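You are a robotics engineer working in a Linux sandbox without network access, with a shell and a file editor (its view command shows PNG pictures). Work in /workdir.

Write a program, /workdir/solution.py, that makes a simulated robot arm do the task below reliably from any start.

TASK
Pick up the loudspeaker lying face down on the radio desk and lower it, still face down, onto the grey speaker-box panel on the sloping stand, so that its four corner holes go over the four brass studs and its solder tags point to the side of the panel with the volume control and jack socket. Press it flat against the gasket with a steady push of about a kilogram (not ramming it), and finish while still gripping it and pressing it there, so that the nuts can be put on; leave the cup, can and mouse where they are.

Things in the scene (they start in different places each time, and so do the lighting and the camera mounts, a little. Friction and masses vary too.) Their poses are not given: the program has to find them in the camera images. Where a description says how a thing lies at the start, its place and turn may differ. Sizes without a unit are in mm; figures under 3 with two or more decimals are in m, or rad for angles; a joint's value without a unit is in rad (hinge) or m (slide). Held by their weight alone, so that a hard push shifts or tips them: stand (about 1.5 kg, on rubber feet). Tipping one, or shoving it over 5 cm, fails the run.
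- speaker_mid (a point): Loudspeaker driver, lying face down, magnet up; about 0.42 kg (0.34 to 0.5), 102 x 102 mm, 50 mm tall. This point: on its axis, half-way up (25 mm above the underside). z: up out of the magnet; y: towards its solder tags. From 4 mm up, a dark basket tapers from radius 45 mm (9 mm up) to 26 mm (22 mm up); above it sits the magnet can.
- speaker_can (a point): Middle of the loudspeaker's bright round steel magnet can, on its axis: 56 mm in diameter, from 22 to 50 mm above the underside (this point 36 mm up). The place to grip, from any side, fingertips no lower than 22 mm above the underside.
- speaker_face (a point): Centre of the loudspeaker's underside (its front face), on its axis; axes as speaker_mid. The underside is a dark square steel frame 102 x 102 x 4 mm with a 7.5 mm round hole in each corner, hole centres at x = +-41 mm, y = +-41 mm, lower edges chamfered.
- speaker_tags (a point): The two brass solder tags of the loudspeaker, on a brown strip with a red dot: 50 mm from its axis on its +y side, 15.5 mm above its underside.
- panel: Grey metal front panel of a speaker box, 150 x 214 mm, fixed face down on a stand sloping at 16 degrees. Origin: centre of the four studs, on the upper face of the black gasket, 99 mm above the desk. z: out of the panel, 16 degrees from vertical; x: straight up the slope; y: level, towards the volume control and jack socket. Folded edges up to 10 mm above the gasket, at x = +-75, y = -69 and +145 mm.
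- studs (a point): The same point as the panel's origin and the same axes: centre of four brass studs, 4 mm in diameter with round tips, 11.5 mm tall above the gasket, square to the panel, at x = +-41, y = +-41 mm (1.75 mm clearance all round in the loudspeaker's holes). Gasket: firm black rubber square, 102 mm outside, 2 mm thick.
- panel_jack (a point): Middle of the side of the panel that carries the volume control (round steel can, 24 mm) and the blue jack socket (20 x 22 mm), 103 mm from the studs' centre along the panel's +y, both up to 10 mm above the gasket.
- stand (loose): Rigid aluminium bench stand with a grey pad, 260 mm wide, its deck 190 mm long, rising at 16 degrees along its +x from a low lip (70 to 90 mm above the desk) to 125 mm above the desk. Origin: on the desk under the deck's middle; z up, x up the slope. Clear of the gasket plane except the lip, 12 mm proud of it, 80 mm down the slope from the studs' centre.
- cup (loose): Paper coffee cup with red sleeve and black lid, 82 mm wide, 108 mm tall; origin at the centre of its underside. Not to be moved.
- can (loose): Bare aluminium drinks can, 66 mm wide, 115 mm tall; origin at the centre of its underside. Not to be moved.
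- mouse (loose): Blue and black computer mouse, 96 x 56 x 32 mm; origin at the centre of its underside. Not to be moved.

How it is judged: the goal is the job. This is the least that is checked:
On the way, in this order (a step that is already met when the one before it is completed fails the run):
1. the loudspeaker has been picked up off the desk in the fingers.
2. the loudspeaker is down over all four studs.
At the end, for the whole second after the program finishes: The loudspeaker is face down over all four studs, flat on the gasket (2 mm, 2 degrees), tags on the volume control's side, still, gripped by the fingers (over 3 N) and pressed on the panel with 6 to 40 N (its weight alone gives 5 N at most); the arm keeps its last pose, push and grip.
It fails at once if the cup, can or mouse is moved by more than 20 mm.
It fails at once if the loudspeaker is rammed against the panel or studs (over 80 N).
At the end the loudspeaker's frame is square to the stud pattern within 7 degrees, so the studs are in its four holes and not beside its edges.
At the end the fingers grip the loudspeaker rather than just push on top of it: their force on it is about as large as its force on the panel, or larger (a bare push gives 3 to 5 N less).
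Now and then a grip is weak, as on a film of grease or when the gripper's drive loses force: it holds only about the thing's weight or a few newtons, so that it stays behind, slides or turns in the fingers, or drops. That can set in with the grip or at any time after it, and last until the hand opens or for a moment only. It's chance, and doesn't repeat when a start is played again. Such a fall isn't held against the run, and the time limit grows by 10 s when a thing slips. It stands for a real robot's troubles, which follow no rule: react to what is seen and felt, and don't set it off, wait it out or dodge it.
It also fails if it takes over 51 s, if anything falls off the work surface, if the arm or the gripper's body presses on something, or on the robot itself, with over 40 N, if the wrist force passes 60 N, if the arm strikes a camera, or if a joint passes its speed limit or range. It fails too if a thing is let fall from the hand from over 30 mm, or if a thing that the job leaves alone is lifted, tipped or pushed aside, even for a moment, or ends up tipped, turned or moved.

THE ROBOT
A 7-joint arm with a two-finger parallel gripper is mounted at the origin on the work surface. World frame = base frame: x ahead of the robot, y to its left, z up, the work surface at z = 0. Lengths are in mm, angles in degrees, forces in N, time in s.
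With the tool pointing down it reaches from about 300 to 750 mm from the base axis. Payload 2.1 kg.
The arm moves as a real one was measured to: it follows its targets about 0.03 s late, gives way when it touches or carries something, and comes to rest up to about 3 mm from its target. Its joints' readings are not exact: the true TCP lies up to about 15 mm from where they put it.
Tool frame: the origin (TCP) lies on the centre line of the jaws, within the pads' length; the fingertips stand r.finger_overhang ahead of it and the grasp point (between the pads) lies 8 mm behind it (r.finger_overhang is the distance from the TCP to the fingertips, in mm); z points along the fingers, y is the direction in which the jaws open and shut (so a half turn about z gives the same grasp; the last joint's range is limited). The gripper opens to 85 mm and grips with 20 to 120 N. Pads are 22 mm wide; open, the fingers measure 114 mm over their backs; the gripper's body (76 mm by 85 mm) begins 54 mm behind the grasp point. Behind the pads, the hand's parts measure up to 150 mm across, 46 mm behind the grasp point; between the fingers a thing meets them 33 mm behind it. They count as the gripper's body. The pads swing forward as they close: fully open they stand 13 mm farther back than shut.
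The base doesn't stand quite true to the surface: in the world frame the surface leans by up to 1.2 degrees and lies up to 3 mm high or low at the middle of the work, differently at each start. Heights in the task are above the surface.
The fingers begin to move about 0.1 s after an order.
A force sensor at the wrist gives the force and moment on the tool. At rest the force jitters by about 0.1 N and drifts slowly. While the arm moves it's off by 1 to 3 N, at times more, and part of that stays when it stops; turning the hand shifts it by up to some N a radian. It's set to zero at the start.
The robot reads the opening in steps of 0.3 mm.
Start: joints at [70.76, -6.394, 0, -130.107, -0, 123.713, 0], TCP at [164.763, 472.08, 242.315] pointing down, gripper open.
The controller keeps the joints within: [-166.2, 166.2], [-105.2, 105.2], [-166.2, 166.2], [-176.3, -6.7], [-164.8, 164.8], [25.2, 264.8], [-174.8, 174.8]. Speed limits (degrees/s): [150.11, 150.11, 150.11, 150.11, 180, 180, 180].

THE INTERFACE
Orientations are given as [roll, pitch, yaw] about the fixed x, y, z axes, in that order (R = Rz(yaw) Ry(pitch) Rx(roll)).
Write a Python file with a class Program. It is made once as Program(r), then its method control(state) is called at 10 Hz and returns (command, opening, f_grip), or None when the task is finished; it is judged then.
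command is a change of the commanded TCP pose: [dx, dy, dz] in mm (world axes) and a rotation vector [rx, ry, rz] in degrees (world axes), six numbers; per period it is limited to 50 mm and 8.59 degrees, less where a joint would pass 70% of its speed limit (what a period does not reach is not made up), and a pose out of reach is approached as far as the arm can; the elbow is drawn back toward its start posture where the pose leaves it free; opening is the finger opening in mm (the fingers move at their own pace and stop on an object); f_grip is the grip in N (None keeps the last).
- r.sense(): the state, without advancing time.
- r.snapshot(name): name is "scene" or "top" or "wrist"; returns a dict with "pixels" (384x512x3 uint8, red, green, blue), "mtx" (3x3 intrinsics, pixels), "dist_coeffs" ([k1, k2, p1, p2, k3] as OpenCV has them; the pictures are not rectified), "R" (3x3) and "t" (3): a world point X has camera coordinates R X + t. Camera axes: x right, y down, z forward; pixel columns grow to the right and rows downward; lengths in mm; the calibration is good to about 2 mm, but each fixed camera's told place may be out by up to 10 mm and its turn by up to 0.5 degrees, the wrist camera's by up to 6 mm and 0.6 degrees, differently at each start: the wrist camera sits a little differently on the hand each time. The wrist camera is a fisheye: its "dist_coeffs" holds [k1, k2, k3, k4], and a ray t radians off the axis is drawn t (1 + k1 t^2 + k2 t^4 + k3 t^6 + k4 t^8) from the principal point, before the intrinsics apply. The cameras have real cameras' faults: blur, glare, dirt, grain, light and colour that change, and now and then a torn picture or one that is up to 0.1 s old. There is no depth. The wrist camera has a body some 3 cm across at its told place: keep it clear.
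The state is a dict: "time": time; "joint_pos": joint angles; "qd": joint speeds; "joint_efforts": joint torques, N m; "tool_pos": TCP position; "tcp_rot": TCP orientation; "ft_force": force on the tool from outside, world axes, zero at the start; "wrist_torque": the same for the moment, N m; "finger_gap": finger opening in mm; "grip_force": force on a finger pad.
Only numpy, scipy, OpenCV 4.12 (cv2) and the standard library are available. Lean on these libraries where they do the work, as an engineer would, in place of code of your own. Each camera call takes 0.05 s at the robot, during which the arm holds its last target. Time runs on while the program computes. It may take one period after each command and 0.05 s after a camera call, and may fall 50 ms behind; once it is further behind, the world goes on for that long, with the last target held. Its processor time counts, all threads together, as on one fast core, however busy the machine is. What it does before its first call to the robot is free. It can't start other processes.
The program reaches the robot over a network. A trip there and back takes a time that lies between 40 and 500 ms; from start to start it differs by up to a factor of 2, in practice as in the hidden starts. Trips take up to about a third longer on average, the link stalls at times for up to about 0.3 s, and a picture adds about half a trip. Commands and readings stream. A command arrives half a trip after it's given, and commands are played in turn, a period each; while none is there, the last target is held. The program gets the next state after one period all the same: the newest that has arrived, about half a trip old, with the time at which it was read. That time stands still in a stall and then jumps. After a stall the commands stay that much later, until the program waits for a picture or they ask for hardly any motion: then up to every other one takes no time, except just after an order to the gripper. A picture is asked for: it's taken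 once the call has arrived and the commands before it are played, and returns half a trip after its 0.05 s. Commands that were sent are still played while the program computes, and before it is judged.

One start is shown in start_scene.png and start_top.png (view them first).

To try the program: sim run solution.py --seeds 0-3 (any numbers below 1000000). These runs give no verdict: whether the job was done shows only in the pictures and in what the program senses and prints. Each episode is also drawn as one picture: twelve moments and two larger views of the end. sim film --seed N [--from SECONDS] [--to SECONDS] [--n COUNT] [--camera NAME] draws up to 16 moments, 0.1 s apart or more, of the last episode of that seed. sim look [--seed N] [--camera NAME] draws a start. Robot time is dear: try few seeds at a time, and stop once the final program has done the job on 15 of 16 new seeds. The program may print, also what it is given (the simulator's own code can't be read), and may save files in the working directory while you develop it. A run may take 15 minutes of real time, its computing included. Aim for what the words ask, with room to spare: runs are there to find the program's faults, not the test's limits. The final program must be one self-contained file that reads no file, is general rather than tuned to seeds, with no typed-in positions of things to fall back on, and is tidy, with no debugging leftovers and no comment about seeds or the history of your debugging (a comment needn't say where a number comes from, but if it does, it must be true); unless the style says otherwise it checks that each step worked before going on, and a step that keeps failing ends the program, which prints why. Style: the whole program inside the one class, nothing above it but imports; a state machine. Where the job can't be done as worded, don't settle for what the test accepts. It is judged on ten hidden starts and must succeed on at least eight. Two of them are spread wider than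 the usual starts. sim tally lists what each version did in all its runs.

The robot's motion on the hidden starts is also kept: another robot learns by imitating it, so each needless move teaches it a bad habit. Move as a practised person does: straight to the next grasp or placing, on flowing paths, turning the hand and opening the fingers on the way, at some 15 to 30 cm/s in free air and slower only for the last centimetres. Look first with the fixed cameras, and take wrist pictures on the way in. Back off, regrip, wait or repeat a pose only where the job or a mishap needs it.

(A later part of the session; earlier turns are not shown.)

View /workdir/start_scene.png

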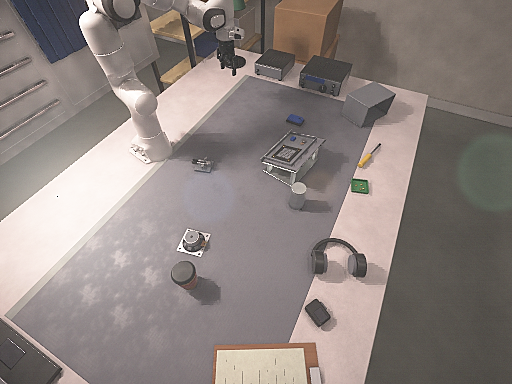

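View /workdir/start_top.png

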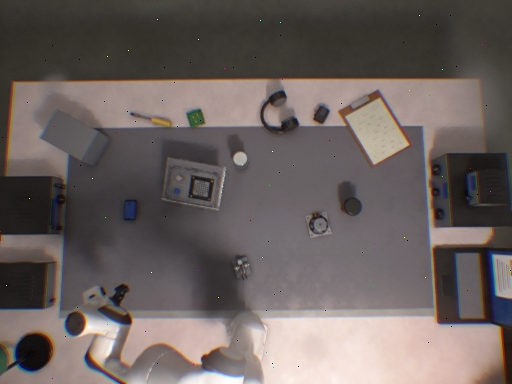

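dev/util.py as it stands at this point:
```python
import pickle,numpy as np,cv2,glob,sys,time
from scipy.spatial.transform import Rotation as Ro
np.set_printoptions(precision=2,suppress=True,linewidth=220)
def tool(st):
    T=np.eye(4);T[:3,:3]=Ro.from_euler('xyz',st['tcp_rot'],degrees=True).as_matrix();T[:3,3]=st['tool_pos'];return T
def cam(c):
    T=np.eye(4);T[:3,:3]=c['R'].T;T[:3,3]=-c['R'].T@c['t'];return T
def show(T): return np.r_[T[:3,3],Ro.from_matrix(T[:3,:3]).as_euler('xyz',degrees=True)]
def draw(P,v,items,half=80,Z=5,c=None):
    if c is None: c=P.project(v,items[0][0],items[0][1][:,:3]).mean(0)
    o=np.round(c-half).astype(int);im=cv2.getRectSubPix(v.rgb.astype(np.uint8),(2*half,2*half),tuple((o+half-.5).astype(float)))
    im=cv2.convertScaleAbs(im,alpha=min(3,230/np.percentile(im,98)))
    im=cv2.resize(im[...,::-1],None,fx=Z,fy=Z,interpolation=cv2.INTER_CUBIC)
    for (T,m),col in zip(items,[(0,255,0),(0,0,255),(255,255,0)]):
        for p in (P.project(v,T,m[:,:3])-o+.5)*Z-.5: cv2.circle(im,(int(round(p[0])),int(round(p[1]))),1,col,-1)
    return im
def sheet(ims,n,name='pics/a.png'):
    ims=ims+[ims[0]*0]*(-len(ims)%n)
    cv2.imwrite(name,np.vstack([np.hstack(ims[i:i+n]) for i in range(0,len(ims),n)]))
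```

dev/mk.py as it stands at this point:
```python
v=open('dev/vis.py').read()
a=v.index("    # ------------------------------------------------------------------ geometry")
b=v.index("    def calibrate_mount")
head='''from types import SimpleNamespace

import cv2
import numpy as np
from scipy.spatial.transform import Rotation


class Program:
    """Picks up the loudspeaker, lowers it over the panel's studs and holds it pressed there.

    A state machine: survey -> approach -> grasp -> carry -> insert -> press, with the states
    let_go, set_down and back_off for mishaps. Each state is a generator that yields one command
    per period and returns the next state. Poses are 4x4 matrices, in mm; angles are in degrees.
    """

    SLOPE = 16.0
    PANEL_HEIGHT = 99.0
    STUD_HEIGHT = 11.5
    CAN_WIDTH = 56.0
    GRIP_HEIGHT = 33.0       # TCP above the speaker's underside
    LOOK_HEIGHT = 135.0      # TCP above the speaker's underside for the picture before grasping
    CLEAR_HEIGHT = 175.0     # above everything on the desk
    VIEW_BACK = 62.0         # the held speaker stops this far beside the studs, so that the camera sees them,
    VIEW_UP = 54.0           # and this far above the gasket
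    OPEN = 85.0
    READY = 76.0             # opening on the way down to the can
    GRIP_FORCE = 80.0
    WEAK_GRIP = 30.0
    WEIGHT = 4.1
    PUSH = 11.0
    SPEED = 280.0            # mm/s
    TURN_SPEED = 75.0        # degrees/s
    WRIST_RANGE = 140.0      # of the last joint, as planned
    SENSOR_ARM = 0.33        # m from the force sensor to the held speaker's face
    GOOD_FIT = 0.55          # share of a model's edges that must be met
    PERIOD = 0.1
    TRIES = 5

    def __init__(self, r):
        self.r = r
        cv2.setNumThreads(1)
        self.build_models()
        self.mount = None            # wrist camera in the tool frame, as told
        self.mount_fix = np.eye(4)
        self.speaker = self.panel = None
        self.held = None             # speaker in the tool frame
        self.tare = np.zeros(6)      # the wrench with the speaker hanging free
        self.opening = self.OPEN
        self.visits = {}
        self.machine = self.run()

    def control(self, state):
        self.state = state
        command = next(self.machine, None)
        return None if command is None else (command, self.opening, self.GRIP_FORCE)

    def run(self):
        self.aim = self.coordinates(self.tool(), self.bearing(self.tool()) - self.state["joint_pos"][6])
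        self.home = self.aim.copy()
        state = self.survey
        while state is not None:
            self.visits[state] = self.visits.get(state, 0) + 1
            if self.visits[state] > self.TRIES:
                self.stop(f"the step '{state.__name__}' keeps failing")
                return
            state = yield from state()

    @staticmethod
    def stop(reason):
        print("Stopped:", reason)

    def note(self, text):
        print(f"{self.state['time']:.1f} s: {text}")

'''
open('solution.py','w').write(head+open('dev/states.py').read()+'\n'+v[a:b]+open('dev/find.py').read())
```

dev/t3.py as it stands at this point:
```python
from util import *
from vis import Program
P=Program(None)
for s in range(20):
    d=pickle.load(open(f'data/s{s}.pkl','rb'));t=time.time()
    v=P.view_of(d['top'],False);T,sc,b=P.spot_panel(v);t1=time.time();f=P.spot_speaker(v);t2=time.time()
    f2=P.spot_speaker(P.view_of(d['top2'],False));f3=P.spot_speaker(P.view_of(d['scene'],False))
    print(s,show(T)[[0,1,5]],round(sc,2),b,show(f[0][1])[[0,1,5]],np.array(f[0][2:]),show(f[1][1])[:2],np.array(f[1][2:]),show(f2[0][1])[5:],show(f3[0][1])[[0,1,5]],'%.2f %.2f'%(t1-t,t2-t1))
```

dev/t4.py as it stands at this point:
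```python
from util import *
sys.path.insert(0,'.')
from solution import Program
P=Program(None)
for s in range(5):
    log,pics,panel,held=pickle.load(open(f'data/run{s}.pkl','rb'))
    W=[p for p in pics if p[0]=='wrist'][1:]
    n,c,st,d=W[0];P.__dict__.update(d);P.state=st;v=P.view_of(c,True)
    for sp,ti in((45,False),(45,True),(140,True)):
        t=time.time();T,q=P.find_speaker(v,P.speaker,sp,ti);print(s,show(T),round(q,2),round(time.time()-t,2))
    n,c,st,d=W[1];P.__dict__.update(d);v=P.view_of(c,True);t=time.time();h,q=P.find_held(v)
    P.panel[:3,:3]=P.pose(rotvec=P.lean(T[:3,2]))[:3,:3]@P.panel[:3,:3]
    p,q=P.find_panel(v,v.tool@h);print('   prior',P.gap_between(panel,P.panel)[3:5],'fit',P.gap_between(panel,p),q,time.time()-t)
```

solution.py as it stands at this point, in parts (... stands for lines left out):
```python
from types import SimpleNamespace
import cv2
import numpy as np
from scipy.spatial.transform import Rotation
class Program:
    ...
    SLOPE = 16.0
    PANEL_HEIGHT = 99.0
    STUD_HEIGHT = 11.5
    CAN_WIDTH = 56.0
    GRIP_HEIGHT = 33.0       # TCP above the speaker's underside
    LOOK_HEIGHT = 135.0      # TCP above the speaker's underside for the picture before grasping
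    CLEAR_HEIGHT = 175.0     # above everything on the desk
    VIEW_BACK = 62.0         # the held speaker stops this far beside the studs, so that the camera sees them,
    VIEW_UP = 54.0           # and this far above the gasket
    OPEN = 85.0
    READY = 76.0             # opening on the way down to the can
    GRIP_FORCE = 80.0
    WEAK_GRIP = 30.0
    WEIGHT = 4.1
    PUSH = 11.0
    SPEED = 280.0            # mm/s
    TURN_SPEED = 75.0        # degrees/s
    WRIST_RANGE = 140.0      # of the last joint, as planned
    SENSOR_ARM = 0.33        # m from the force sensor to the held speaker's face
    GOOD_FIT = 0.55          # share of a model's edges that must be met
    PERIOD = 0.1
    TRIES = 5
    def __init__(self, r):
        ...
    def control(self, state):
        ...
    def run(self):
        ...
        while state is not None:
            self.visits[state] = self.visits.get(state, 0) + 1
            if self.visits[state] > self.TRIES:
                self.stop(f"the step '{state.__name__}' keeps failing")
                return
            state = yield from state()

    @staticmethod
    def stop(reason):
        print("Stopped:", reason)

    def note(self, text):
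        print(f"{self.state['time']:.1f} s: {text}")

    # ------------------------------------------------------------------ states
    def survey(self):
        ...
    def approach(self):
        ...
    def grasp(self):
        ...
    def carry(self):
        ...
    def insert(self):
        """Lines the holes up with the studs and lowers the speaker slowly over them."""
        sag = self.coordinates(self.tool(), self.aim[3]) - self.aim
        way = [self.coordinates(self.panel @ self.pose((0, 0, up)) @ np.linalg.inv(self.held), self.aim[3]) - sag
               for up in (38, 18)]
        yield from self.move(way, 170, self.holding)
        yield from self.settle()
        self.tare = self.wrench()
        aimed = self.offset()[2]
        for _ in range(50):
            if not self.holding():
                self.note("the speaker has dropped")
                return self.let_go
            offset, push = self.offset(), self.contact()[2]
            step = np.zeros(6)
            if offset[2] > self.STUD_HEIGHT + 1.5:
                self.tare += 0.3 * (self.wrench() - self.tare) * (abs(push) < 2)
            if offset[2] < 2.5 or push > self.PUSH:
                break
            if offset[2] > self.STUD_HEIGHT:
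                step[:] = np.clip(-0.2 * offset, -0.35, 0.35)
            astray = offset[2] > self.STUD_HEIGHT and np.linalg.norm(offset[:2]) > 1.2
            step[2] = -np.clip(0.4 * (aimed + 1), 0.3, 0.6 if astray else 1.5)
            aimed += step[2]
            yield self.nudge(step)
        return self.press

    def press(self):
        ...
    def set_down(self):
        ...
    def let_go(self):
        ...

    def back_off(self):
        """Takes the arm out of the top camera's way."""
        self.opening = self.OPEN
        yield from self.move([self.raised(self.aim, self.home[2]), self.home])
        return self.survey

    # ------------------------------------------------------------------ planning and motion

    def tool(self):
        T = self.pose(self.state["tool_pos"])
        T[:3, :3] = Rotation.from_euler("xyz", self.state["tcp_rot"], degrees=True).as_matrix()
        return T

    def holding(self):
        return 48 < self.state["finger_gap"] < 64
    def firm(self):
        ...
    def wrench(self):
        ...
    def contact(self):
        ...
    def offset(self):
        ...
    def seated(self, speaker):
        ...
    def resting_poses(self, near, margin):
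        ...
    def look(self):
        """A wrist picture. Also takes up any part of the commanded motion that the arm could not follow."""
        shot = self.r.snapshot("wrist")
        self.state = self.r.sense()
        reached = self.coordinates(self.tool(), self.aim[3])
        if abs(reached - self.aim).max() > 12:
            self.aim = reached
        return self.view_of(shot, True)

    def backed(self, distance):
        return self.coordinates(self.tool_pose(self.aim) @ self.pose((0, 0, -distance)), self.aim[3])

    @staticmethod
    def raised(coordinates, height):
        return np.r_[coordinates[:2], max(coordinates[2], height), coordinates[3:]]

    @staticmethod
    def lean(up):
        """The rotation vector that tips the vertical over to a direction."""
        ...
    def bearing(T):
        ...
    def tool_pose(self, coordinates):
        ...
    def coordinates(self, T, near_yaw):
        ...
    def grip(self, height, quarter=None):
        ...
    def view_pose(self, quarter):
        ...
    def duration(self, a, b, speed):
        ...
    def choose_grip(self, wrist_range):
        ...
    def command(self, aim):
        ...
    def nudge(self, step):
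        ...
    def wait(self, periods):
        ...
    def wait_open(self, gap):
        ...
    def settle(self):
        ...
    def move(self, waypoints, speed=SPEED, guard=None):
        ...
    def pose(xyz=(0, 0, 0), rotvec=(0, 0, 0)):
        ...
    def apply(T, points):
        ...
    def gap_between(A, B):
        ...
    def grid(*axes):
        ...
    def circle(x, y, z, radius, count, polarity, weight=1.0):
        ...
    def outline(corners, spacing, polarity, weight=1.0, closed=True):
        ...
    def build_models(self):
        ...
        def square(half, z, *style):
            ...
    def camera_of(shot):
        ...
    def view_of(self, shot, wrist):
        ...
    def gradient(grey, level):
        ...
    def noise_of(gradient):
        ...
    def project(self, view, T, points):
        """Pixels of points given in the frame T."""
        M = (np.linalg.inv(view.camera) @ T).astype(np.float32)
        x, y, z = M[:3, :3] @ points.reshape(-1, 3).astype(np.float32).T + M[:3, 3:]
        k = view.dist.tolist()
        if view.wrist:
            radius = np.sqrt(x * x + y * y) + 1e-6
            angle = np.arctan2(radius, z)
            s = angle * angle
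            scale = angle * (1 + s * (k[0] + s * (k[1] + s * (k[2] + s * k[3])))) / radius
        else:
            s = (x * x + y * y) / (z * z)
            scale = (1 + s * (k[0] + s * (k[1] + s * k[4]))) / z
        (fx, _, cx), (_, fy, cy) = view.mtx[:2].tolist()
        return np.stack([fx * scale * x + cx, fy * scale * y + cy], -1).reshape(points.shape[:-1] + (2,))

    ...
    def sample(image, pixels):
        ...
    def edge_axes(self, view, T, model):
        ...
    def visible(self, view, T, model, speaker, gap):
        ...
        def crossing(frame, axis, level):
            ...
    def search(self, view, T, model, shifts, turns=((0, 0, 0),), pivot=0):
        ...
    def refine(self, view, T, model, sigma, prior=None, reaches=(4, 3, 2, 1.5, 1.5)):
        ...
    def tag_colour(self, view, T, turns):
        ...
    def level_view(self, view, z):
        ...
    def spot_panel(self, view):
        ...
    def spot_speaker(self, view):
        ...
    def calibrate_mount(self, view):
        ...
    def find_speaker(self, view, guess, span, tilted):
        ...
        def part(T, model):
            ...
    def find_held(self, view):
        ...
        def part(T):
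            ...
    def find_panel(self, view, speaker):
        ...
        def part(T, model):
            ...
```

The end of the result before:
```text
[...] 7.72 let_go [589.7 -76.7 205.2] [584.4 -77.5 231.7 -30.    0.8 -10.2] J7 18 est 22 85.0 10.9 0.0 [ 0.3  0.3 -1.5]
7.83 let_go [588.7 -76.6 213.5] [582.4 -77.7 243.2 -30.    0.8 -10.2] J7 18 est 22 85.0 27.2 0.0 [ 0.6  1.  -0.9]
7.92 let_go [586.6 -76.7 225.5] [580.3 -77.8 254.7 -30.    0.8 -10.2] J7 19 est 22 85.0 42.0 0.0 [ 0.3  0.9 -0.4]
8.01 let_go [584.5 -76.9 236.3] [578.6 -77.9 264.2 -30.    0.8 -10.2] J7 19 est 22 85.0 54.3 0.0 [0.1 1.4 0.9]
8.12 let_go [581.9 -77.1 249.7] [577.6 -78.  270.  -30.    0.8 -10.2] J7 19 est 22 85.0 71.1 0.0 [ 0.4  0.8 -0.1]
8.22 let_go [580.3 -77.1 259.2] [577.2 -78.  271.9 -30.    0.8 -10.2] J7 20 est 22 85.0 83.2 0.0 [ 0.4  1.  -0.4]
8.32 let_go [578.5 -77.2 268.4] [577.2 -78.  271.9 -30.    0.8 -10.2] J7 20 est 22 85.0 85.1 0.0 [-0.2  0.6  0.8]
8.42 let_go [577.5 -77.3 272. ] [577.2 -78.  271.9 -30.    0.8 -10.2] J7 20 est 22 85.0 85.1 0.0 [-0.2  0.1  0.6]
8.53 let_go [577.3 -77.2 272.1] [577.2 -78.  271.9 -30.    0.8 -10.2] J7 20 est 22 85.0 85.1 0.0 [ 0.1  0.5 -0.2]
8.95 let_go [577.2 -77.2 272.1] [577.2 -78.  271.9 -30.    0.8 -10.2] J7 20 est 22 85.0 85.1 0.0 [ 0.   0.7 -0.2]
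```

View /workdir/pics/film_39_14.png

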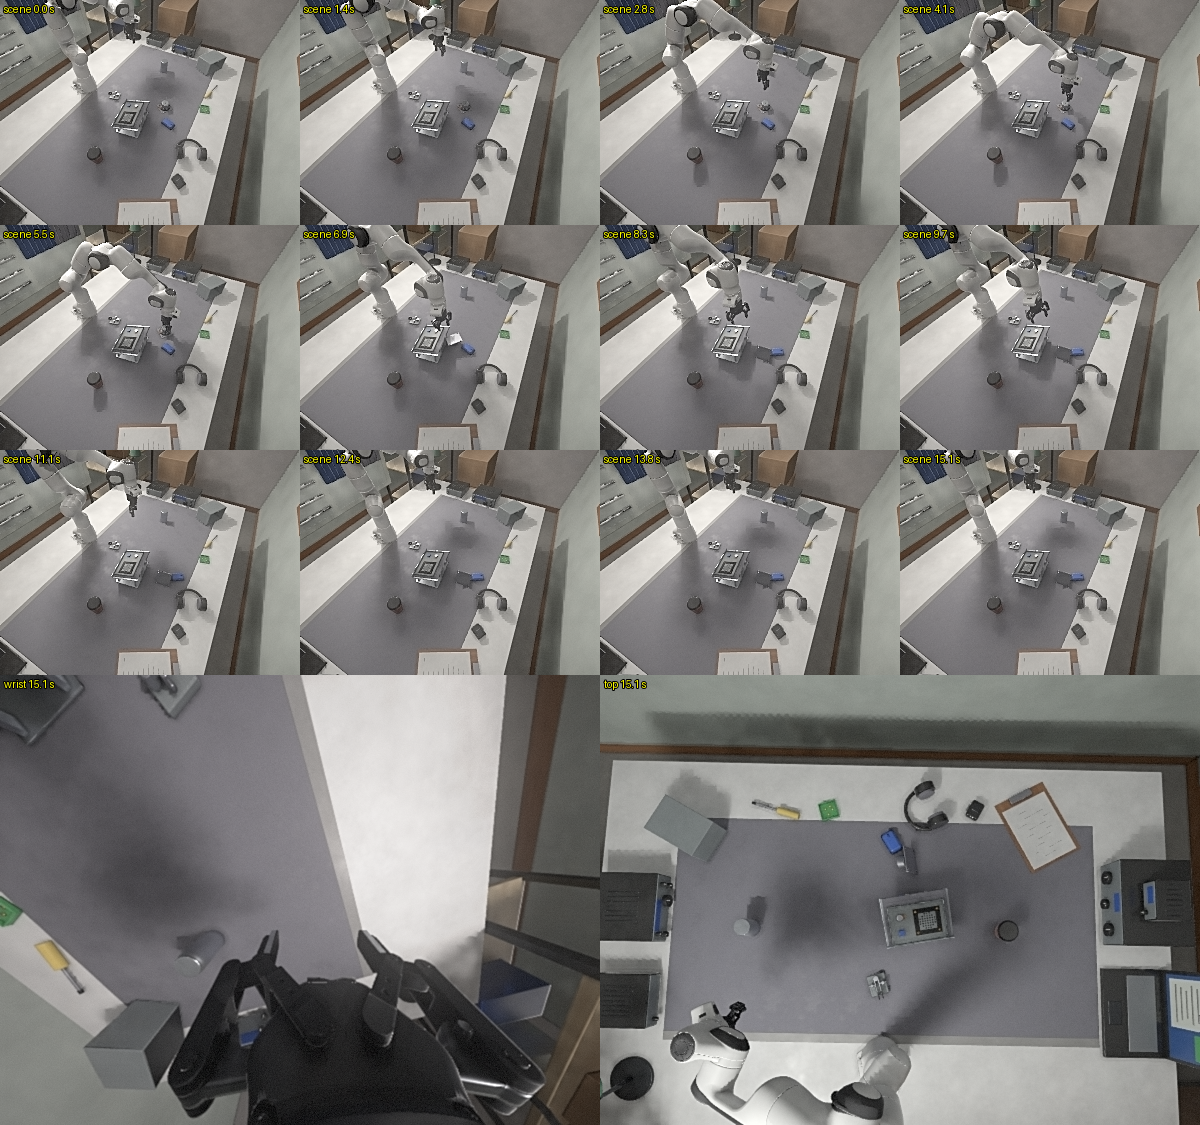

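```bash
cd /workdir; python3 - <<'E'
s=open('dev/states.py').read()
a=s.index('        """A wrist picture. Also');b=s.index("    def backed")
s=s[:a]+'''        """A wrist picture. Later moves start from where it was taken, whatever the arm lacks of its target."""
        view = self.view_of(self.r.snapshot("wrist"), True)
        self.state = self.r.sense()
        self.aim = self.coordinates(view.tool, self.aim[3])
        return view

'''+s[b:]
s=s.replace('''        sag = self.coordinates(self.tool(), self.aim[3]) - self.aim
''','').replace("self.aim[3]) - sag\n","self.aim[3])\n")
s=s.replace("    # ------------------------------------------------------------------ planning and motion\n","    # ------------------------------------------------------------------ sensing\n")
s=s.replace("    def backed(","    # ------------------------------------------------------------------ planning and motion\n\n    def backed(")
open('dev/states.py','w').write(s)
v=open('dev/vis.py').read()
a=v.index("        M = (np.linalg.inv(view.camera) @ T).astype");b=v.index("    @staticmethod\n    def sample")
v=v[:a]+'''        seen = self.apply(np.linalg.inv(view.camera) @ T, points.reshape(-1, 3))
        if view.wrist:
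            pixels = cv2.fisheye.distortPoints((seen[:, :2] / seen[:, 2:])[None], view.mtx, view.dist)
        else:
            pixels, _ = cv2.projectPoints(seen, np.zeros(3), np.zeros(3), view.mtx, view.dist)
        return pixels.reshape(points.shape[:-1] + (2,))

'''+v[b:]
open('dev/vis.py','w').write(v)
E
python3 dev/mk.py; python3 dev/t4.py | head -8; cat > dev/t5.py <<'E'
from util import *
sys.path.insert(0,'.')
from solution import Program
P=Program(None)
for s in range(3):
    d=pickle.load(open(f'data/s{s}.pkl','rb'));t=time.process_time()
    v=P.view_of(d['top'],False);T=P.spot_panel(v);S=P.spot_speaker(v);print(show(T),show(S),time.process_time()-t)
ims=[]
for s in (5,6,8,10,11,12):
    log,pics,panel,held=pickle.load(open(f'data/run{s}.pkl','rb'))
    n,c,st,d=pics[-1];P.__dict__.update(d);v=P.view_of(c,True);S=v.tool@held
    ring=np.vstack([P.circle(0,0,22,28,60,0)]+[P.outline([(-11,y,22),(11,y,22)],1,0,closed=False) for y in(-27,27)])
    tips=np.vstack([P.outline([(-11,y*27,6),(-11,y*34,6)],1,0,closed=False) for y in(-1,1)])
    ims.append(draw(P,v,[(S,ring),(v.tool,tips)],65,5,np.array([278,235])))
sheet(ims,3)
E
python3 dev/t5.py; cat solution.py
```

View /workdir/pics/a.png

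```text
0 [ 660.65 -132.57   10.05   -0.38   -0.53   -0.49] 0.94 0.06
0 [ 660.65 -132.57   10.05   -0.38   -0.54   -0.48] 0.94 0.09
0 [ 660.7  -132.57    9.98   -0.38   -0.55   -0.5 ] 0.94 0.23
   prior [-1.02  1.16] fit [ 0.03  0.05  0.02 -0.43  0.52  0.01] 1.0 0.1116938591003418
1 [ 618.34  185.36    7.43   -0.24    0.18 -139.74] 0.86 0.05
1 [ 618.33  185.35    7.33   -0.32    0.16 -139.76] 0.86 0.12
1 [ 618.33  185.35    7.33   -0.32    0.16 -139.76] 0.86 0.3
   prior [-0.5   0.37] fit [ 0.01  0.01 -0.05 -0.17  0.12  0.01] 1.0 0.1132347583770752
[505. 211.  99.  -0. -16. -15.] [ 659. -131.    0.    0.    0.   -5.] 0.65796755
[ 604. -167.   99.    0.  -16.   10.] [ 601.  199.    0.    0.    0. -140.] 0.5001078810000001
[478.  88.  99.  -0. -16. -10.] [ 608. -142.    0.    0.    0.  155.] 0.5324680490000002
from types import SimpleNamespace

import cv2
import numpy as np
from scipy.spatial.transform import Rotation


class Program:
    """Picks up the loudspeaker, lowers it over the panel's studs and holds it pressed there.

    A state machine: survey -> approach -> grasp -> carry -> insert -> press, with the states
    let_go, set_down and back_off for mishaps. Each state is a generator that yields one command
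    per period and returns the next state. Poses are 4x4 matrices, in mm; angles are in degrees.
    """

    SLOPE = 16.0
    PANEL_HEIGHT = 99.0
    STUD_HEIGHT = 11.5
    CAN_WIDTH = 56.0
    GRIP_HEIGHT = 33.0       # TCP above the speaker's underside
    LOOK_HEIGHT = 135.0      # TCP above the speaker's underside for the picture before grasping
    CLEAR_HEIGHT = 175.0     # above everything on the desk
    VIEW_BACK = 62.0         # the held speaker stops this far beside the studs, so that the camera sees them,
    VIEW_UP = 54.0           # and this far above the gasket
    OPEN = 85.0
    READY = 76.0             # opening on the way down to the can
    GRIP_FORCE = 80.0
    WEAK_GRIP = 30.0
    WEIGHT = 4.1
    PUSH = 11.0
    SPEED = 280.0            # mm/s
    TURN_SPEED = 75.0        # degrees/s
    WRIST_RANGE = 140.0      # of the last joint, as planned
    SENSOR_ARM = 0.33        # m from the force sensor to the held speaker's face
    GOOD_FIT = 0.55          # share of a model's edges that must be met
    PERIOD = 0.1
    TRIES = 5

    def __init__(self, r):
        self.r = r
        cv2.setNumThreads(1)
        self.build_models()
        self.mount = None            # wrist camera in the tool frame, as told
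        self.mount_fix = np.eye(4)
        self.speaker = self.panel = None
        self.held = None             # speaker in the tool frame
        self.tare = np.zeros(6)      # the wrench with the speaker hanging free
        self.opening = self.OPEN
        self.visits = {}
        self.machine = self.run()

    def control(self, state):
        self.state = state
        command = next(self.machine, None)
        return None if command is None else (command, self.opening, self.GRIP_FORCE)

    def run(self):
        self.aim = self.coordinates(self.tool(), self.bearing(self.tool()) - self.state["joint_pos"][6])
        self.home = self.aim.copy()
        state = self.survey
        while state is not None:
            self.visits[state] = self.visits.get(state, 0) + 1
            if self.visits[state] > self.TRIES:
                self.stop(f"the step '{state.__name__}' keeps failing")
                return
            state = yield from state()

    @staticmethod
    def stop(reason):
        print("Stopped:", reason)

    def note(self, text):
        print(f"{self.state['time']:.1f} s: {text}")

    # ------------------------------------------------------------------ states

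    def survey(self):
        """Finds the speaker and the panel with the top camera."""
        self.speaker = None
        for _ in range(4):
            view = self.view_of(self.r.snapshot("top"), False)
            if self.panel is None:
                self.panel = self.spot_panel(view)
            if self.speaker is None:
                self.speaker = self.spot_speaker(view)
            if self.speaker is not None and self.panel is not None:
                break
            yield from self.wait(1)
        else:
            return self.stop("no face-down speaker in view" if self.speaker is None else "no panel in view")
        if self.mount is None:
            shot = self.r.snapshot("wrist")
            self.mount = np.linalg.inv(self.tool()) @ self.camera_of(shot)
            self.calibrate_mount(self.view_of(shot, True))
        self.speaker = self.resting_poses(self.speaker, 0)[0]
        return self.approach

    def approach(self):
        """Flies to above the speaker and measures it with the wrist camera."""
        self.choose_grip(self.WRIST_RANGE)
        stop = self.coordinates(self.speaker @ self.grip(self.LOOK_HEIGHT), self.pick_yaw)
        yield from self.move([self.raised(stop, self.CLEAR_HEIGHT), stop])
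        first = self.visits[self.approach] == 1
        for attempt in range(3):
            yield from self.wait(1)
            speaker, quality = self.find_speaker(self.look(), self.speaker, 45, tilted=attempt > 0 or not first)
            if quality > self.GOOD_FIT:
                if first:       # the top camera is off by much the same at the panel, which stands on the same desk
                    self.panel[:3, 3] += speaker[:3, 3] - self.speaker[:3, 3]
                    self.panel[:3, :3] = self.pose(rotvec=self.lean(speaker[:3, 2]))[:3, :3] @ self.panel[:3, :3]
                self.speaker = speaker
                return self.grasp
        self.note("the wrist camera does not see the speaker where it was expected")
        return self.back_off

    def grasp(self):
        """Goes down around the magnet can and closes the fingers."""
        self.choose_grip(self.WRIST_RANGE + 10)
        self.opening = self.READY
        yield from self.move([self.coordinates(self.speaker @ self.grip(self.GRIP_HEIGHT + up), self.pick_yaw)
                              for up in (60, 0)], 200)
        self.opening = 0.0
        for _ in range(20):
            yield from self.wait(1)
            if self.state["grip_force"] > self.WEAK_GRIP:
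                break
            if self.state["finger_gap"] > 60:
                self.tare = self.wrench() - (0, 0, self.WEIGHT, 0, 0, 0)
        if not self.firm():
            self.note("no firm grip")
            return self.let_go
        self.held = np.linalg.inv(self.tool()) @ self.speaker
        self.held[1, 3] = 0
        self.picked_at = self.aim.copy()
        return self.press if self.seated(self.speaker) else self.carry

    def carry(self):
        """Lifts the speaker to beside and above the studs, and measures both in one picture."""
        stop = self.coordinates(self.view_pose(self.quarter), self.place_yaw)
        free = self.backed(25)
        height = self.CLEAR_HEIGHT + 25
        clear = self.raised(free, height)
        clear[3] += np.clip(stop[3] - clear[3], -30, 30) * (clear[2] - free[2]) / height
        if not (yield from self.move([free, clear, self.raised(stop, height), stop], guard=self.firm)):
            self.note("the grip gave way")
            return self.set_down if self.holding() else self.let_go
        for _ in range(3):
            yield from self.wait(2)
            view = self.look()
            if not self.holding():
                self.note("the speaker has dropped")
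                return self.let_go
            held, held_quality = self.find_held(view)
            panel, panel_quality = self.find_panel(view, view.tool @ held)
            if min(held_quality, panel_quality) > self.GOOD_FIT:
                break
        else:
            self.note("cannot see both the speaker in the fingers and the panel")
            return self.set_down
        slip = self.gap_between(self.held, held)
        self.held, self.panel = held, panel
        if np.linalg.norm(slip[3:5]) > 6 or held[2, 3] > self.GRIP_HEIGHT + 12:
            self.note("the speaker has slipped in the fingers")
            return self.set_down
        return self.insert

    def insert(self):
        """Lines the holes up with the studs and lowers the speaker slowly over them."""
        way = [self.coordinates(self.panel @ self.pose((0, 0, up)) @ np.linalg.inv(self.held), self.aim[3])
               for up in (38, 18)]
        yield from self.move(way, 170, self.holding)
        yield from self.settle()
        self.tare = self.wrench()
        aimed = self.offset()[2]
        for _ in range(50):
            if not self.holding():
                self.note("the speaker has dropped")
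                return self.let_go
            offset, push = self.offset(), self.contact()[2]
            step = np.zeros(6)
            if offset[2] > self.STUD_HEIGHT + 1.5:
                self.tare += 0.3 * (self.wrench() - self.tare) * (abs(push) < 2)
            if offset[2] < 2.5 or push > self.PUSH:
                break
            if offset[2] > self.STUD_HEIGHT:
                step[:] = np.clip(-0.2 * offset, -0.35, 0.35)
            astray = offset[2] > self.STUD_HEIGHT and np.linalg.norm(offset[:2]) > 1.2
            step[2] = -np.clip(0.4 * (aimed + 1), 0.3, 0.6 if astray else 1.5)
            aimed += step[2]
            yield self.nudge(step)
        return self.press

    def press(self):
        """Builds up the push, levels the frame by feel, and checks the result with a picture."""
        levelling, steady, time = 10, 0, None
        for _ in range(50):
            contact, height = self.contact(), self.offset()[2]
            if steady >= 4 or height < -3.5 or not self.firm():
                break
            step = np.zeros(6)
            if self.state["time"] != time:      # no step on a reading that stands still in a stall
                time = self.state["time"]
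                step[2] = np.clip(0.06 * (contact[2] - self.PUSH), -0.6, 1.0)
                edge = contact[3:5] / (0.051 * max(contact[2], 1))     # 1 when only an edge of the frame bears
                if levelling and height < 4 and contact[2] > 4:
                    step[3:5] = 0.1 * np.clip(edge, -1, 1) * (abs(edge) > 0.5)
                    levelling -= 1
                steady = steady + 1 if abs(contact[2] - self.PUSH) < 1.2 and not step[3:].any() else 0
            yield self.nudge(step)
        for _ in range(3):
            view = self.look()
            held, quality = self.find_held(view)
            if quality > self.GOOD_FIT:
                break
            yield from self.wait(1)
        slid = abs(held[2, 3] - self.held[2, 3]) > 2.5
        self.held, self.speaker = held, view.tool @ held
        if slid or quality <= self.GOOD_FIT or not self.firm():
            self.note("the grip gave way under the push")
            return self.let_go
        if not self.seated(self.speaker):
            self.note("the speaker is not down over the studs")
            return self.carry
        if not 8 < self.contact()[2] < 16:
            self.note("the push is not steady")
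            return self.press
        self.note(f"seated on the gasket and pressed with {self.contact()[2]:.1f} N")
        return None

    def set_down(self):
        """Puts a badly held speaker back where it was picked up, until it touches."""
        above = self.picked_at + (0, 0, 25, 0, 0, 0)
        way = [above]
        if np.linalg.norm((self.aim - above)[:2]) > 25:
            height = self.CLEAR_HEIGHT + 35
            way = [self.raised(self.aim, height), self.raised(above, height), above]
        if (yield from self.move(way, guard=self.holding)):
            yield from self.settle()
            rest = self.state["ft_force"][2]
            yield from self.move([self.picked_at], 20, lambda: self.state["ft_force"][2] < rest + 6)
        return self.let_go

    def let_go(self):
        """Opens the empty or unloaded hand, rises, and looks for the speaker below."""
        lost_at = self.tool() @ self.pose((0, 0, self.GRIP_HEIGHT))
        self.opening = self.OPEN
        if self.holding():
            yield from self.wait_open(68)
        guesses = self.resting_poses(lost_at, 70)
        rise = self.LOOK_HEIGHT - self.gap_between(guesses[0], self.tool_pose(self.aim))[2]
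        if rise > 20:
            yield from self.move([self.backed(rise)])
        yield from self.wait_open(80)
        for span in (45, 140):
            yield from self.wait(2)
            view = self.look()
            for guess in guesses:
                speaker, quality = self.find_speaker(view, guess, span, tilted=True)
                if quality > self.GOOD_FIT:
                    self.speaker = speaker
                    below = self.gap_between(speaker, view.tool)
                    return self.grasp if np.linalg.norm(below[:2]) < 40 and below[2] < 170 else self.approach
        return self.back_off

    def back_off(self):
        """Takes the arm out of the top camera's way."""
        self.opening = self.OPEN
        yield from self.move([self.raised(self.aim, self.home[2]), self.home])
        return self.survey

    # ------------------------------------------------------------------ sensing

    def tool(self):
        T = self.pose(self.state["tool_pos"])
        T[:3, :3] = Rotation.from_euler("xyz", self.state["tcp_rot"], degrees=True).as_matrix()
        return T

    def holding(self):
        return 48 < self.state["finger_gap"] < 64

    def firm(self):
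        return self.holding() and self.state["grip_force"] > self.WEAK_GRIP

    def wrench(self):
        """Force on the tool, and its moment about the middle of the held speaker's face, in world axes."""
        force = self.state["ft_force"]
        return np.r_[force, self.state["wrist_torque"] - np.cross(self.SENSOR_ARM * self.tool()[:3, 2], force)]

    def contact(self):
        """Force and moment of the panel on the speaker, in the panel's axes."""
        return ((self.wrench() - self.tare).reshape(2, 3) @ self.panel[:3, :3]).ravel()

    def offset(self):
        return self.gap_between(self.panel, self.tool() @ self.held)

    def seated(self, speaker):
        return bool(np.all(abs(self.gap_between(self.panel, speaker)) < (4, 4, 3.5, 3, 3, 3.5)))

    def resting_poses(self, near, margin):
        """How the speaker may lie under a pose: on the stand, if that is within a margin, or on the desk."""
        yaw = np.degrees(np.arctan2(near[1, 0], near[0, 0]))
        on_desk = self.pose((*near[:2, 3], 0), (0, 0, yaw))
        x, y, _ = self.gap_between(self.panel, self.pose((*near[:2, 3], self.panel[2, 3])))[:3]
        if abs(x) > 95 + margin or abs(y - 38) > 130 + margin:
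            return [on_desk]
        panel_yaw = np.degrees(np.arctan2(self.panel[1, 0], self.panel[0, 0]))
        return [self.panel @ self.pose((x, y, 5), (0, 0, yaw - panel_yaw)), on_desk]

    def look(self):
        """A wrist picture. Later moves start from where it was taken, whatever the arm lacks of its target."""
        view = self.view_of(self.r.snapshot("wrist"), True)
< truncated lines 323-478 >
...                              self.circle(0, 0, 5.7, 44.6, 48, 1, 0.4)])
        window = np.array([(40.4, -7.6, 12.8), (40.4, 7.6, 12.8), (30.4, 7.6, 20), (30.4, -7.6, 20)])
        windows = [self.outline(self.apply(self.pose(rotvec=(0, 0, a)), window), 4, -1, 0.5)
                   for a in range(135, 450, 45)]
        self.speaker_square = np.vstack([self.circle(x, y, 4, 3.75, 14, 1) for x, y in corners * 41]
                                        + [square(51, 4, 5, 0, 0.4)])
        self.speaker_model = np.vstack([self.speaker_round, self.speaker_square] + windows)
        self.gasket_model = np.vstack([square(51, 0, 4, 1), square(32.85, -1, 4, -1)])
        grille = [self.circle(9.28 * i, 9.28 * j, -1.4, 2.8, 6, 1, 0.6)
                  for i in range(-3, 4) for j in range(-3, 4) if i * i + j * j <= 10]
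        self.panel_model = np.vstack([self.gasket_model] + grille)
        self.pad_model = np.vstack([self.outline(
            [(-11, s * 50, -18), (-11, s * 50, -3), (-11, s * 42.7, -3), (11, s * 42.7, -3), (11, s * 42.7, -30)],
            2, 0, closed=False) for s in (-1, 1)])

    # ------------------------------------------------------------------ pictures

    @staticmethod
    def camera_of(shot):
        camera = np.eye(4)
        camera[:3, :3], camera[:3, 3] = shot["R"].T, -shot["R"].T @ shot["t"]
        return camera

    def view_of(self, shot, wrist):
        """A picture with its camera, and its brightness gradients at two scales."""
        camera = self.camera_of(shot)
        view = SimpleNamespace(rgb=shot["pixels"].astype(np.float32), mtx=shot["mtx"],
                               dist=np.array(shot["dist_coeffs"]), wrist=wrist, camera=camera)
        if wrist:
            view.tool = camera @ np.linalg.inv(self.mount)
            view.camera = view.tool @ self.mount_fix @ self.mount
            grey = cv2.cvtColor(view.rgb, cv2.COLOR_RGB2GRAY)
            level = cv2.blur(grey, (41, 41)) + 8
            view.fine, view.coarse = [self.gradient(cv2.GaussianBlur(grey, (0, 0), s), level) for s in (0.7, 1.5)]
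            view.noise = self.noise_of(view.fine)
            size = cv2.magnitude(view.coarse[..., 0], view.coarse[..., 1])
            view.coarse /= np.hypot(size, 2 * self.noise_of(view.coarse))[..., None]
        return view

    @staticmethod
    def gradient(grey, level):
        return cv2.merge([cv2.Sobel(grey, -1, dx, 1 - dx, scale=1 / 8) / level for dx in (1, 0)])

    @staticmethod
    def noise_of(gradient):
        return 0.004 + float(np.median(np.linalg.norm(gradient[60:280:3, 120:400:3], axis=2)))

    def project(self, view, T, points):
        """Pixels of points given in the frame T."""
        seen = self.apply(np.linalg.inv(view.camera) @ T, points.reshape(-1, 3))
        if view.wrist:
            pixels = cv2.fisheye.distortPoints((seen[:, :2] / seen[:, 2:])[None], view.mtx, view.dist)
        else:
            pixels, _ = cv2.projectPoints(seen, np.zeros(3), np.zeros(3), view.mtx, view.dist)
        return pixels.reshape(points.shape[:-1] + (2,))

    @staticmethod
    def sample(image, pixels):
        return cv2.remap(image, pixels.astype(np.float32), None, cv2.INTER_LINEAR, borderMode=cv2.BORDER_REPLICATE)

    def edge_axes(self, view, T, model):
        """Pixels of the model's points, with unit tangents and outward normals in the picture."""
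        at = self.project(view, T, model[:, :3])
        along = self.project(view, T, model[:, :3] + model[:, 3:6]) - at
        along /= np.linalg.norm(along, axis=1, keepdims=True)
        return at, along, along[:, ::-1] * (-1, 1)

    def visible(self, view, T, model, speaker, gap):
        """The part of a model at pose T that neither the speaker nor the hand (unless gap is None) hides."""
        def crossing(frame, axis, level):
            back = np.linalg.inv(frame)
            eye, points = self.apply(back, view.camera[:3, 3]), self.apply(back @ T, model[:, :3])
            share = (level - eye[axis]) / (points[:, axis] - eye[axis] + 1e-9)
            return (eye + share[:, None] * (points - eye)).T, (share > 0) & (share < 0.99)

        hidden = np.zeros(len(model), bool)
        for level in (-12, 0, 12) if gap else ():
            (x, y, z), ahead = crossing(view.tool, 0, level)
            tip = 1 + (85 - gap) * 0.3
            hidden |= ahead & ((z < -36) | (z < tip) & (abs(y) > gap / 2 - 2) & (abs(y) < gap / 2 + 24 - z))
        for level, radius in ((9, 44), (22, 29), (36, 29), (49, 29.5)):
            (x, y, z), ahead = crossing(speaker, 2, level)
            hidden |= ahead & (np.hypot(x, y) < radius)
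        (x, y, z), ahead = crossing(speaker, 2, 15.5)
        hidden |= ahead & (abs(x) < 15) & (y > 36) & (y < 62)
        (x, y, z), ahead = crossing(speaker, 2, 3)
        hidden |= ahead & (np.maximum(abs(x), abs(y)) < 54)
        return model[~hidden]

    def search(self, view, T, model, shifts, turns=((0, 0, 0),), pivot=0):
        """The pose that best lines up with edges, of T shifted and turned about a height on its axis."""
        best = (-np.inf, T)
        for turn in turns:
            spin = self.pose((0, 0, pivot), turn) @ self.pose((0, 0, -pivot))
            _, along, across = self.edge_axes(view, T @ spin, model)
            g = self.sample(view.coarse, self.project(view, T, self.apply(spin, model[:, :3]) + shifts[:, None]))
            normal = g[..., 0] * across[:, 0] + g[..., 1] * across[:, 1]
            skew = abs(g[..., 0] * along[:, 0] + g[..., 1] * along[:, 1])
            scores = (np.where(model[:, 6] == 0, abs(normal), normal * model[:, 6]) - 0.5 * skew).mean(1)
            if scores.max() > best[0]:
                best = (scores.max(), T @ self.pose(shifts[scores.argmax()]) @ spin)
        return best[1]

    def refine(self, view, T, model, sigma, prior=None, reaches=(4, 3, 2, 1.5, 1.5)):
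        """Robust fit of a model to the nearest edges. Returns the pose and the share of points met."""
        prior = T if prior is None else prior
        stiffness = np.diag(1 / np.array(sigma, float) ** 2)
        points, rows = model[:, :3], np.arange(len(model))
        motions = np.array([np.broadcast_to(e, points.shape) for e in np.eye(3)]
                           + [np.cross(np.radians(e), points) for e in np.eye(3)])
        for reach in reaches:
            at, along, across = self.edge_axes(view, T, model)
            steps = np.arange(-reach - 0.5, reach + 0.6, 0.5)
            line = at[:, None] + steps[:, None] * across[:, None]
            g = sum(self.sample(view.fine, line + s * along[:, None]) for s in (-0.8, 0.8)) / 2
            g = (g * across[:, None]).sum(2)
            g = np.where(model[:, 6:7] == 0, abs(g), g * model[:, 6:7])
            i = 1 + (g * np.exp(-0.5 * (steps / reach) ** 2))[:, 1:-1].argmax(1)
            left, top, right = g[rows, i - 1], g[rows, i], g[rows, i + 1]
            miss = steps[i] + np.clip(0.25 * (right - left) / np.maximum(2 * top - left - right, 1e-6), -0.5, 0.5)
            strength = np.clip(top / (3 * view.noise), 0, 1)
            weight = model[:, 7] * strength ** 2 / (1 + (miss / (0.35 * reach)) ** 2) ** 2 / 0.5 ** 2
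            J = ((self.project(view, T, points + motions) - at) * across).sum(2).T
            step = np.linalg.solve(J.T @ (weight[:, None] * J) + stiffness,
                                   J.T @ (weight * miss) + stiffness @ self.gap_between(T, prior))
            T = T @ self.pose(step[:3], step[3:])
        return T, float(np.average((abs(miss) < 0.8) & (strength > 0.4), weights=model[:, 7]))

    def tag_colour(self, view, T, turns):
        """How much more orange than elsewhere the tags' place is, for each turn of the speaker."""
        patch = self.grid(np.arange(-9, 10, 3), (43, 46, 49, 52), (15.5,))
        a = np.radians(turns)[:, None]
        x, y, z = patch.T
        points = np.stack(np.broadcast_arrays(x * np.cos(a) - y * np.sin(a), x * np.sin(a) + y * np.cos(a), z), -1)
        red, _, blue = self.sample(view.rgb, self.project(view, T, points)).mean(1).T
        orange = np.log((red + 8) / (blue + 8))
        return orange - np.median(orange)

    # ------------------------------------------------------------------ finding things

    def level_view(self, view, z):
        """Log brightness of the level plane at height z, with the x of its columns and the y of its rows."""
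        xs, ys = np.arange(220, 880, 3.0), np.arange(-650, 650, 3.0)
        pixels = self.project(view, np.eye(4), np.dstack(np.broadcast_arrays(xs[None], ys[:, None], z)))
        return np.log(self.sample(cv2.cvtColor(view.rgb, cv2.COLOR_RGB2GRAY), pixels) + 10), xs, ys

    def spot_panel(self, view):
        """Rough pose of the panel from above: the black gasket, with the blue socket to one side."""
        plan, xs, ys = self.level_view(view, self.PANEL_HEIGHT)
        u, v = np.meshgrid(*[np.arange(-21, 22) * 3.0] * 2)
        found = []
        for yaw in range(-45, 45, 5):
            c, s = np.cos(np.radians(yaw)), np.sin(np.radians(yaw))
            extent = 1.02 * np.maximum(abs(u * c + v * s), abs(v * c - u * s))
            ring = cv2.GaussianBlur(np.float32((extent > 51) | (extent < 33)), (0, 0), 1)
            _, score, _, (i, j) = cv2.minMaxLoc(cv2.matchTemplate(plan, ring, cv2.TM_CCOEFF_NORMED))
            found.append((score, xs[i + 21], ys[j + 21], yaw))
        score, x, y, yaw = max(found)
        poses = [self.pose((x, y, self.PANEL_HEIGHT), (0, 0, yaw + turn)) @ self.pose(rotvec=(0, -self.SLOPE, 0))
                 for turn in (0, 90, 180, 270)]
        socket = self.grid(np.arange(-33, -12, 4), np.arange(95, 112, 4), (10,))[None]
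        colours = np.array([self.sample(view.rgb, self.project(view, T, socket)).mean((0, 1)) + 8 for T in poses])
        return poses[np.argmax(colours[:, 2] / colours[:, 0])] if score > 0.6 else None

    def spot_speaker(self, view):
        """Rough pose of the speaker from above: a bright disc in a dark ring, with orange tags."""
        plan, xs, ys = self.level_view(view, 32)
        radius = np.hypot(*np.meshgrid(*[np.arange(-19, 20) * 3.0] * 2))
        target = cv2.GaussianBlur(np.float32(np.select([radius < 28, radius < 43], [0.3, -1])), (0, 0), 1)
        match = cv2.matchTemplate(plan, target, cv2.TM_CCOEFF_NORMED)
        rings = [(0, 50, -0.5), (11, 50, 0.3), (17, 50, 0.3), (23, 50, 0.3),
                 (36, 15, -0.8), (41, 11, -1), (50, 4, 0), (56, 0, 0)]     # radius, height, shade
        points = np.vstack([self.circle(0, 0, z, r, 24, shade) for r, z, shade in rings])
        shade = points[:, 6] - points[:, 6].mean()
        shifts = self.grid(np.arange(-8, 9, 2), np.arange(-8, 9, 2), (0,))
        turns = np.arange(0, 360, 5)
        best = (0.56, None)
        for _ in range(10):
            i, j = cv2.minMaxLoc(match)[3]
            cv2.circle(match, (i, j), 10, -1, -1)
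            T = self.pose((xs[i + 19], ys[j + 19], 0))
            seen = np.log(self.sample(view.rgb, self.project(view, T, points[:, :3] + shifts[:, None])).mean(2) + 10)
            seen -= seen.mean(1, keepdims=True)
            likeness = seen @ shade / (np.linalg.norm(seen, axis=1) * np.linalg.norm(shade) + 1e-6)
            T = T @ self.pose(shifts[likeness.argmax()])
            orange = self.tag_colour(view, T, turns)
            score = likeness.max() + min(orange.max() / 4, 0.05)
            if score > best[0]:
                best = (score, T @ self.pose(rotvec=(0, 0, turns[orange.argmax()])))
        return best[1]

    def calibrate_mount(self, view):
        """Shifts the wrist camera's told place so that the open pads appear where they are."""
        span = np.arange(-7.5, 8, 1.5)
        pads = self.search(view, view.tool, self.pad_model, self.grid(span, span, (-5, -2.5, 0, 2.5, 5)))
        pads, quality = self.refine(view, pads, self.pad_model, (4, 4, 3, 0.4, 0.4, 0.4), view.tool, (2, 2, 1.5, 1.5))
        if quality > 0.35:
            self.mount_fix = self.pose(-self.gap_between(view.tool, pads)[:3])

    def find_speaker(self, view, guess, span, tilted):
        """Pose of the loose speaker within a span of a guess, and the quality of the fit."""
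        def part(T, model):
            return self.visible(view, T, model, T, self.state["finger_gap"])

        rings = self.visible(view, guess, self.speaker_round, guess, None)[::2]
        steps = np.arange(-span, span + 1, 2.5 if span < 60 else 3)
        T = self.search(view, guess, rings, self.grid(steps, steps, (-12, 0, 12)))
        tilt = 5 if tilted else 1.5
        if tilted:
            steps, angles = np.arange(-9, 10, 3), np.arange(-18, 19, 6)
            T = self.search(view, T, part(T, self.speaker_round), self.grid(steps, steps, (-8, 0, 8)),
                            self.grid(angles, angles, (0,)), 25)
        T, _ = self.refine(view, T, part(T, self.speaker_round), (9, 9, 9, tilt / 3, tilt / 3, 0.01), reaches=(4, 3, 2))
        T = self.search(view, T, self.speaker_square, self.grid((-1.5, 0, 1.5), (-1.5, 0, 1.5), (-4, 0, 4)),
                        self.grid((0,), (0,), range(-45, 45, 3)))
        orange = self.tag_colour(view, T, (0, 90, 180, 270))
        x, y = self.gap_between(T, view.camera)[:2]
        orange[np.argmin([y, -x, -y, x])] += 0.1       # unseen tags are behind the can
        orange[0] += 0 if tilted else 0.12             # or else where the top camera saw them
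        T = T @ self.pose(rotvec=(0, 0, 90 * orange.argmax()))
        return self.refine(view, T, part(T, self.speaker_model), (9, 9, 9, tilt, tilt, 5))

    def find_held(self, view):
        """Pose of the speaker in the tool frame, and the quality of the fit."""
        def part(T):
            return self.visible(view, T, self.speaker_model, T, self.CAN_WIDTH)

        start = view.tool @ self.held
        steps = np.arange(-4, 5, 2)
        shifts = self.grid(steps, steps, np.arange(-18, 13, 3))
        for angles in ((0,), range(-24, 25, 4)):       # a weak grip lets it swing about the line between the pads
            T = self.search(view, start, part(start), shifts, np.outer(angles, self.held[1, :3]), 38)
            T, quality = self.refine(view, T, part(T), (9, 9, 9, 4, 4, 4))
            if quality > self.GOOD_FIT + 0.1:
                break
        return np.linalg.inv(view.tool) @ T, quality

    def find_panel(self, view, speaker):
        """Pose of the panel, seen past the speaker, and the quality of the fit."""
        def part(T, model):
            return self.visible(view, T, model, speaker, self.CAN_WIDTH)

        steps = np.arange(-30, 31, 2.5)
        T = self.search(view, self.panel, part(self.panel, self.gasket_model)[::2],
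                        self.grid(steps, steps, np.arange(-21, 22, 7)), self.grid((0,), (0,), (-4, 0, 4)))
        T, _ = self.refine(view, T, part(T, self.gasket_model), (9, 9, 9, 0.45, 0.45, 5), reaches=(4, 3, 2))
        return self.refine(view, T, part(T, self.panel_model), (9, 9, 9, 0.45, 0.45, 5), reaches=(2, 1.5, 1.5, 1.5))
```

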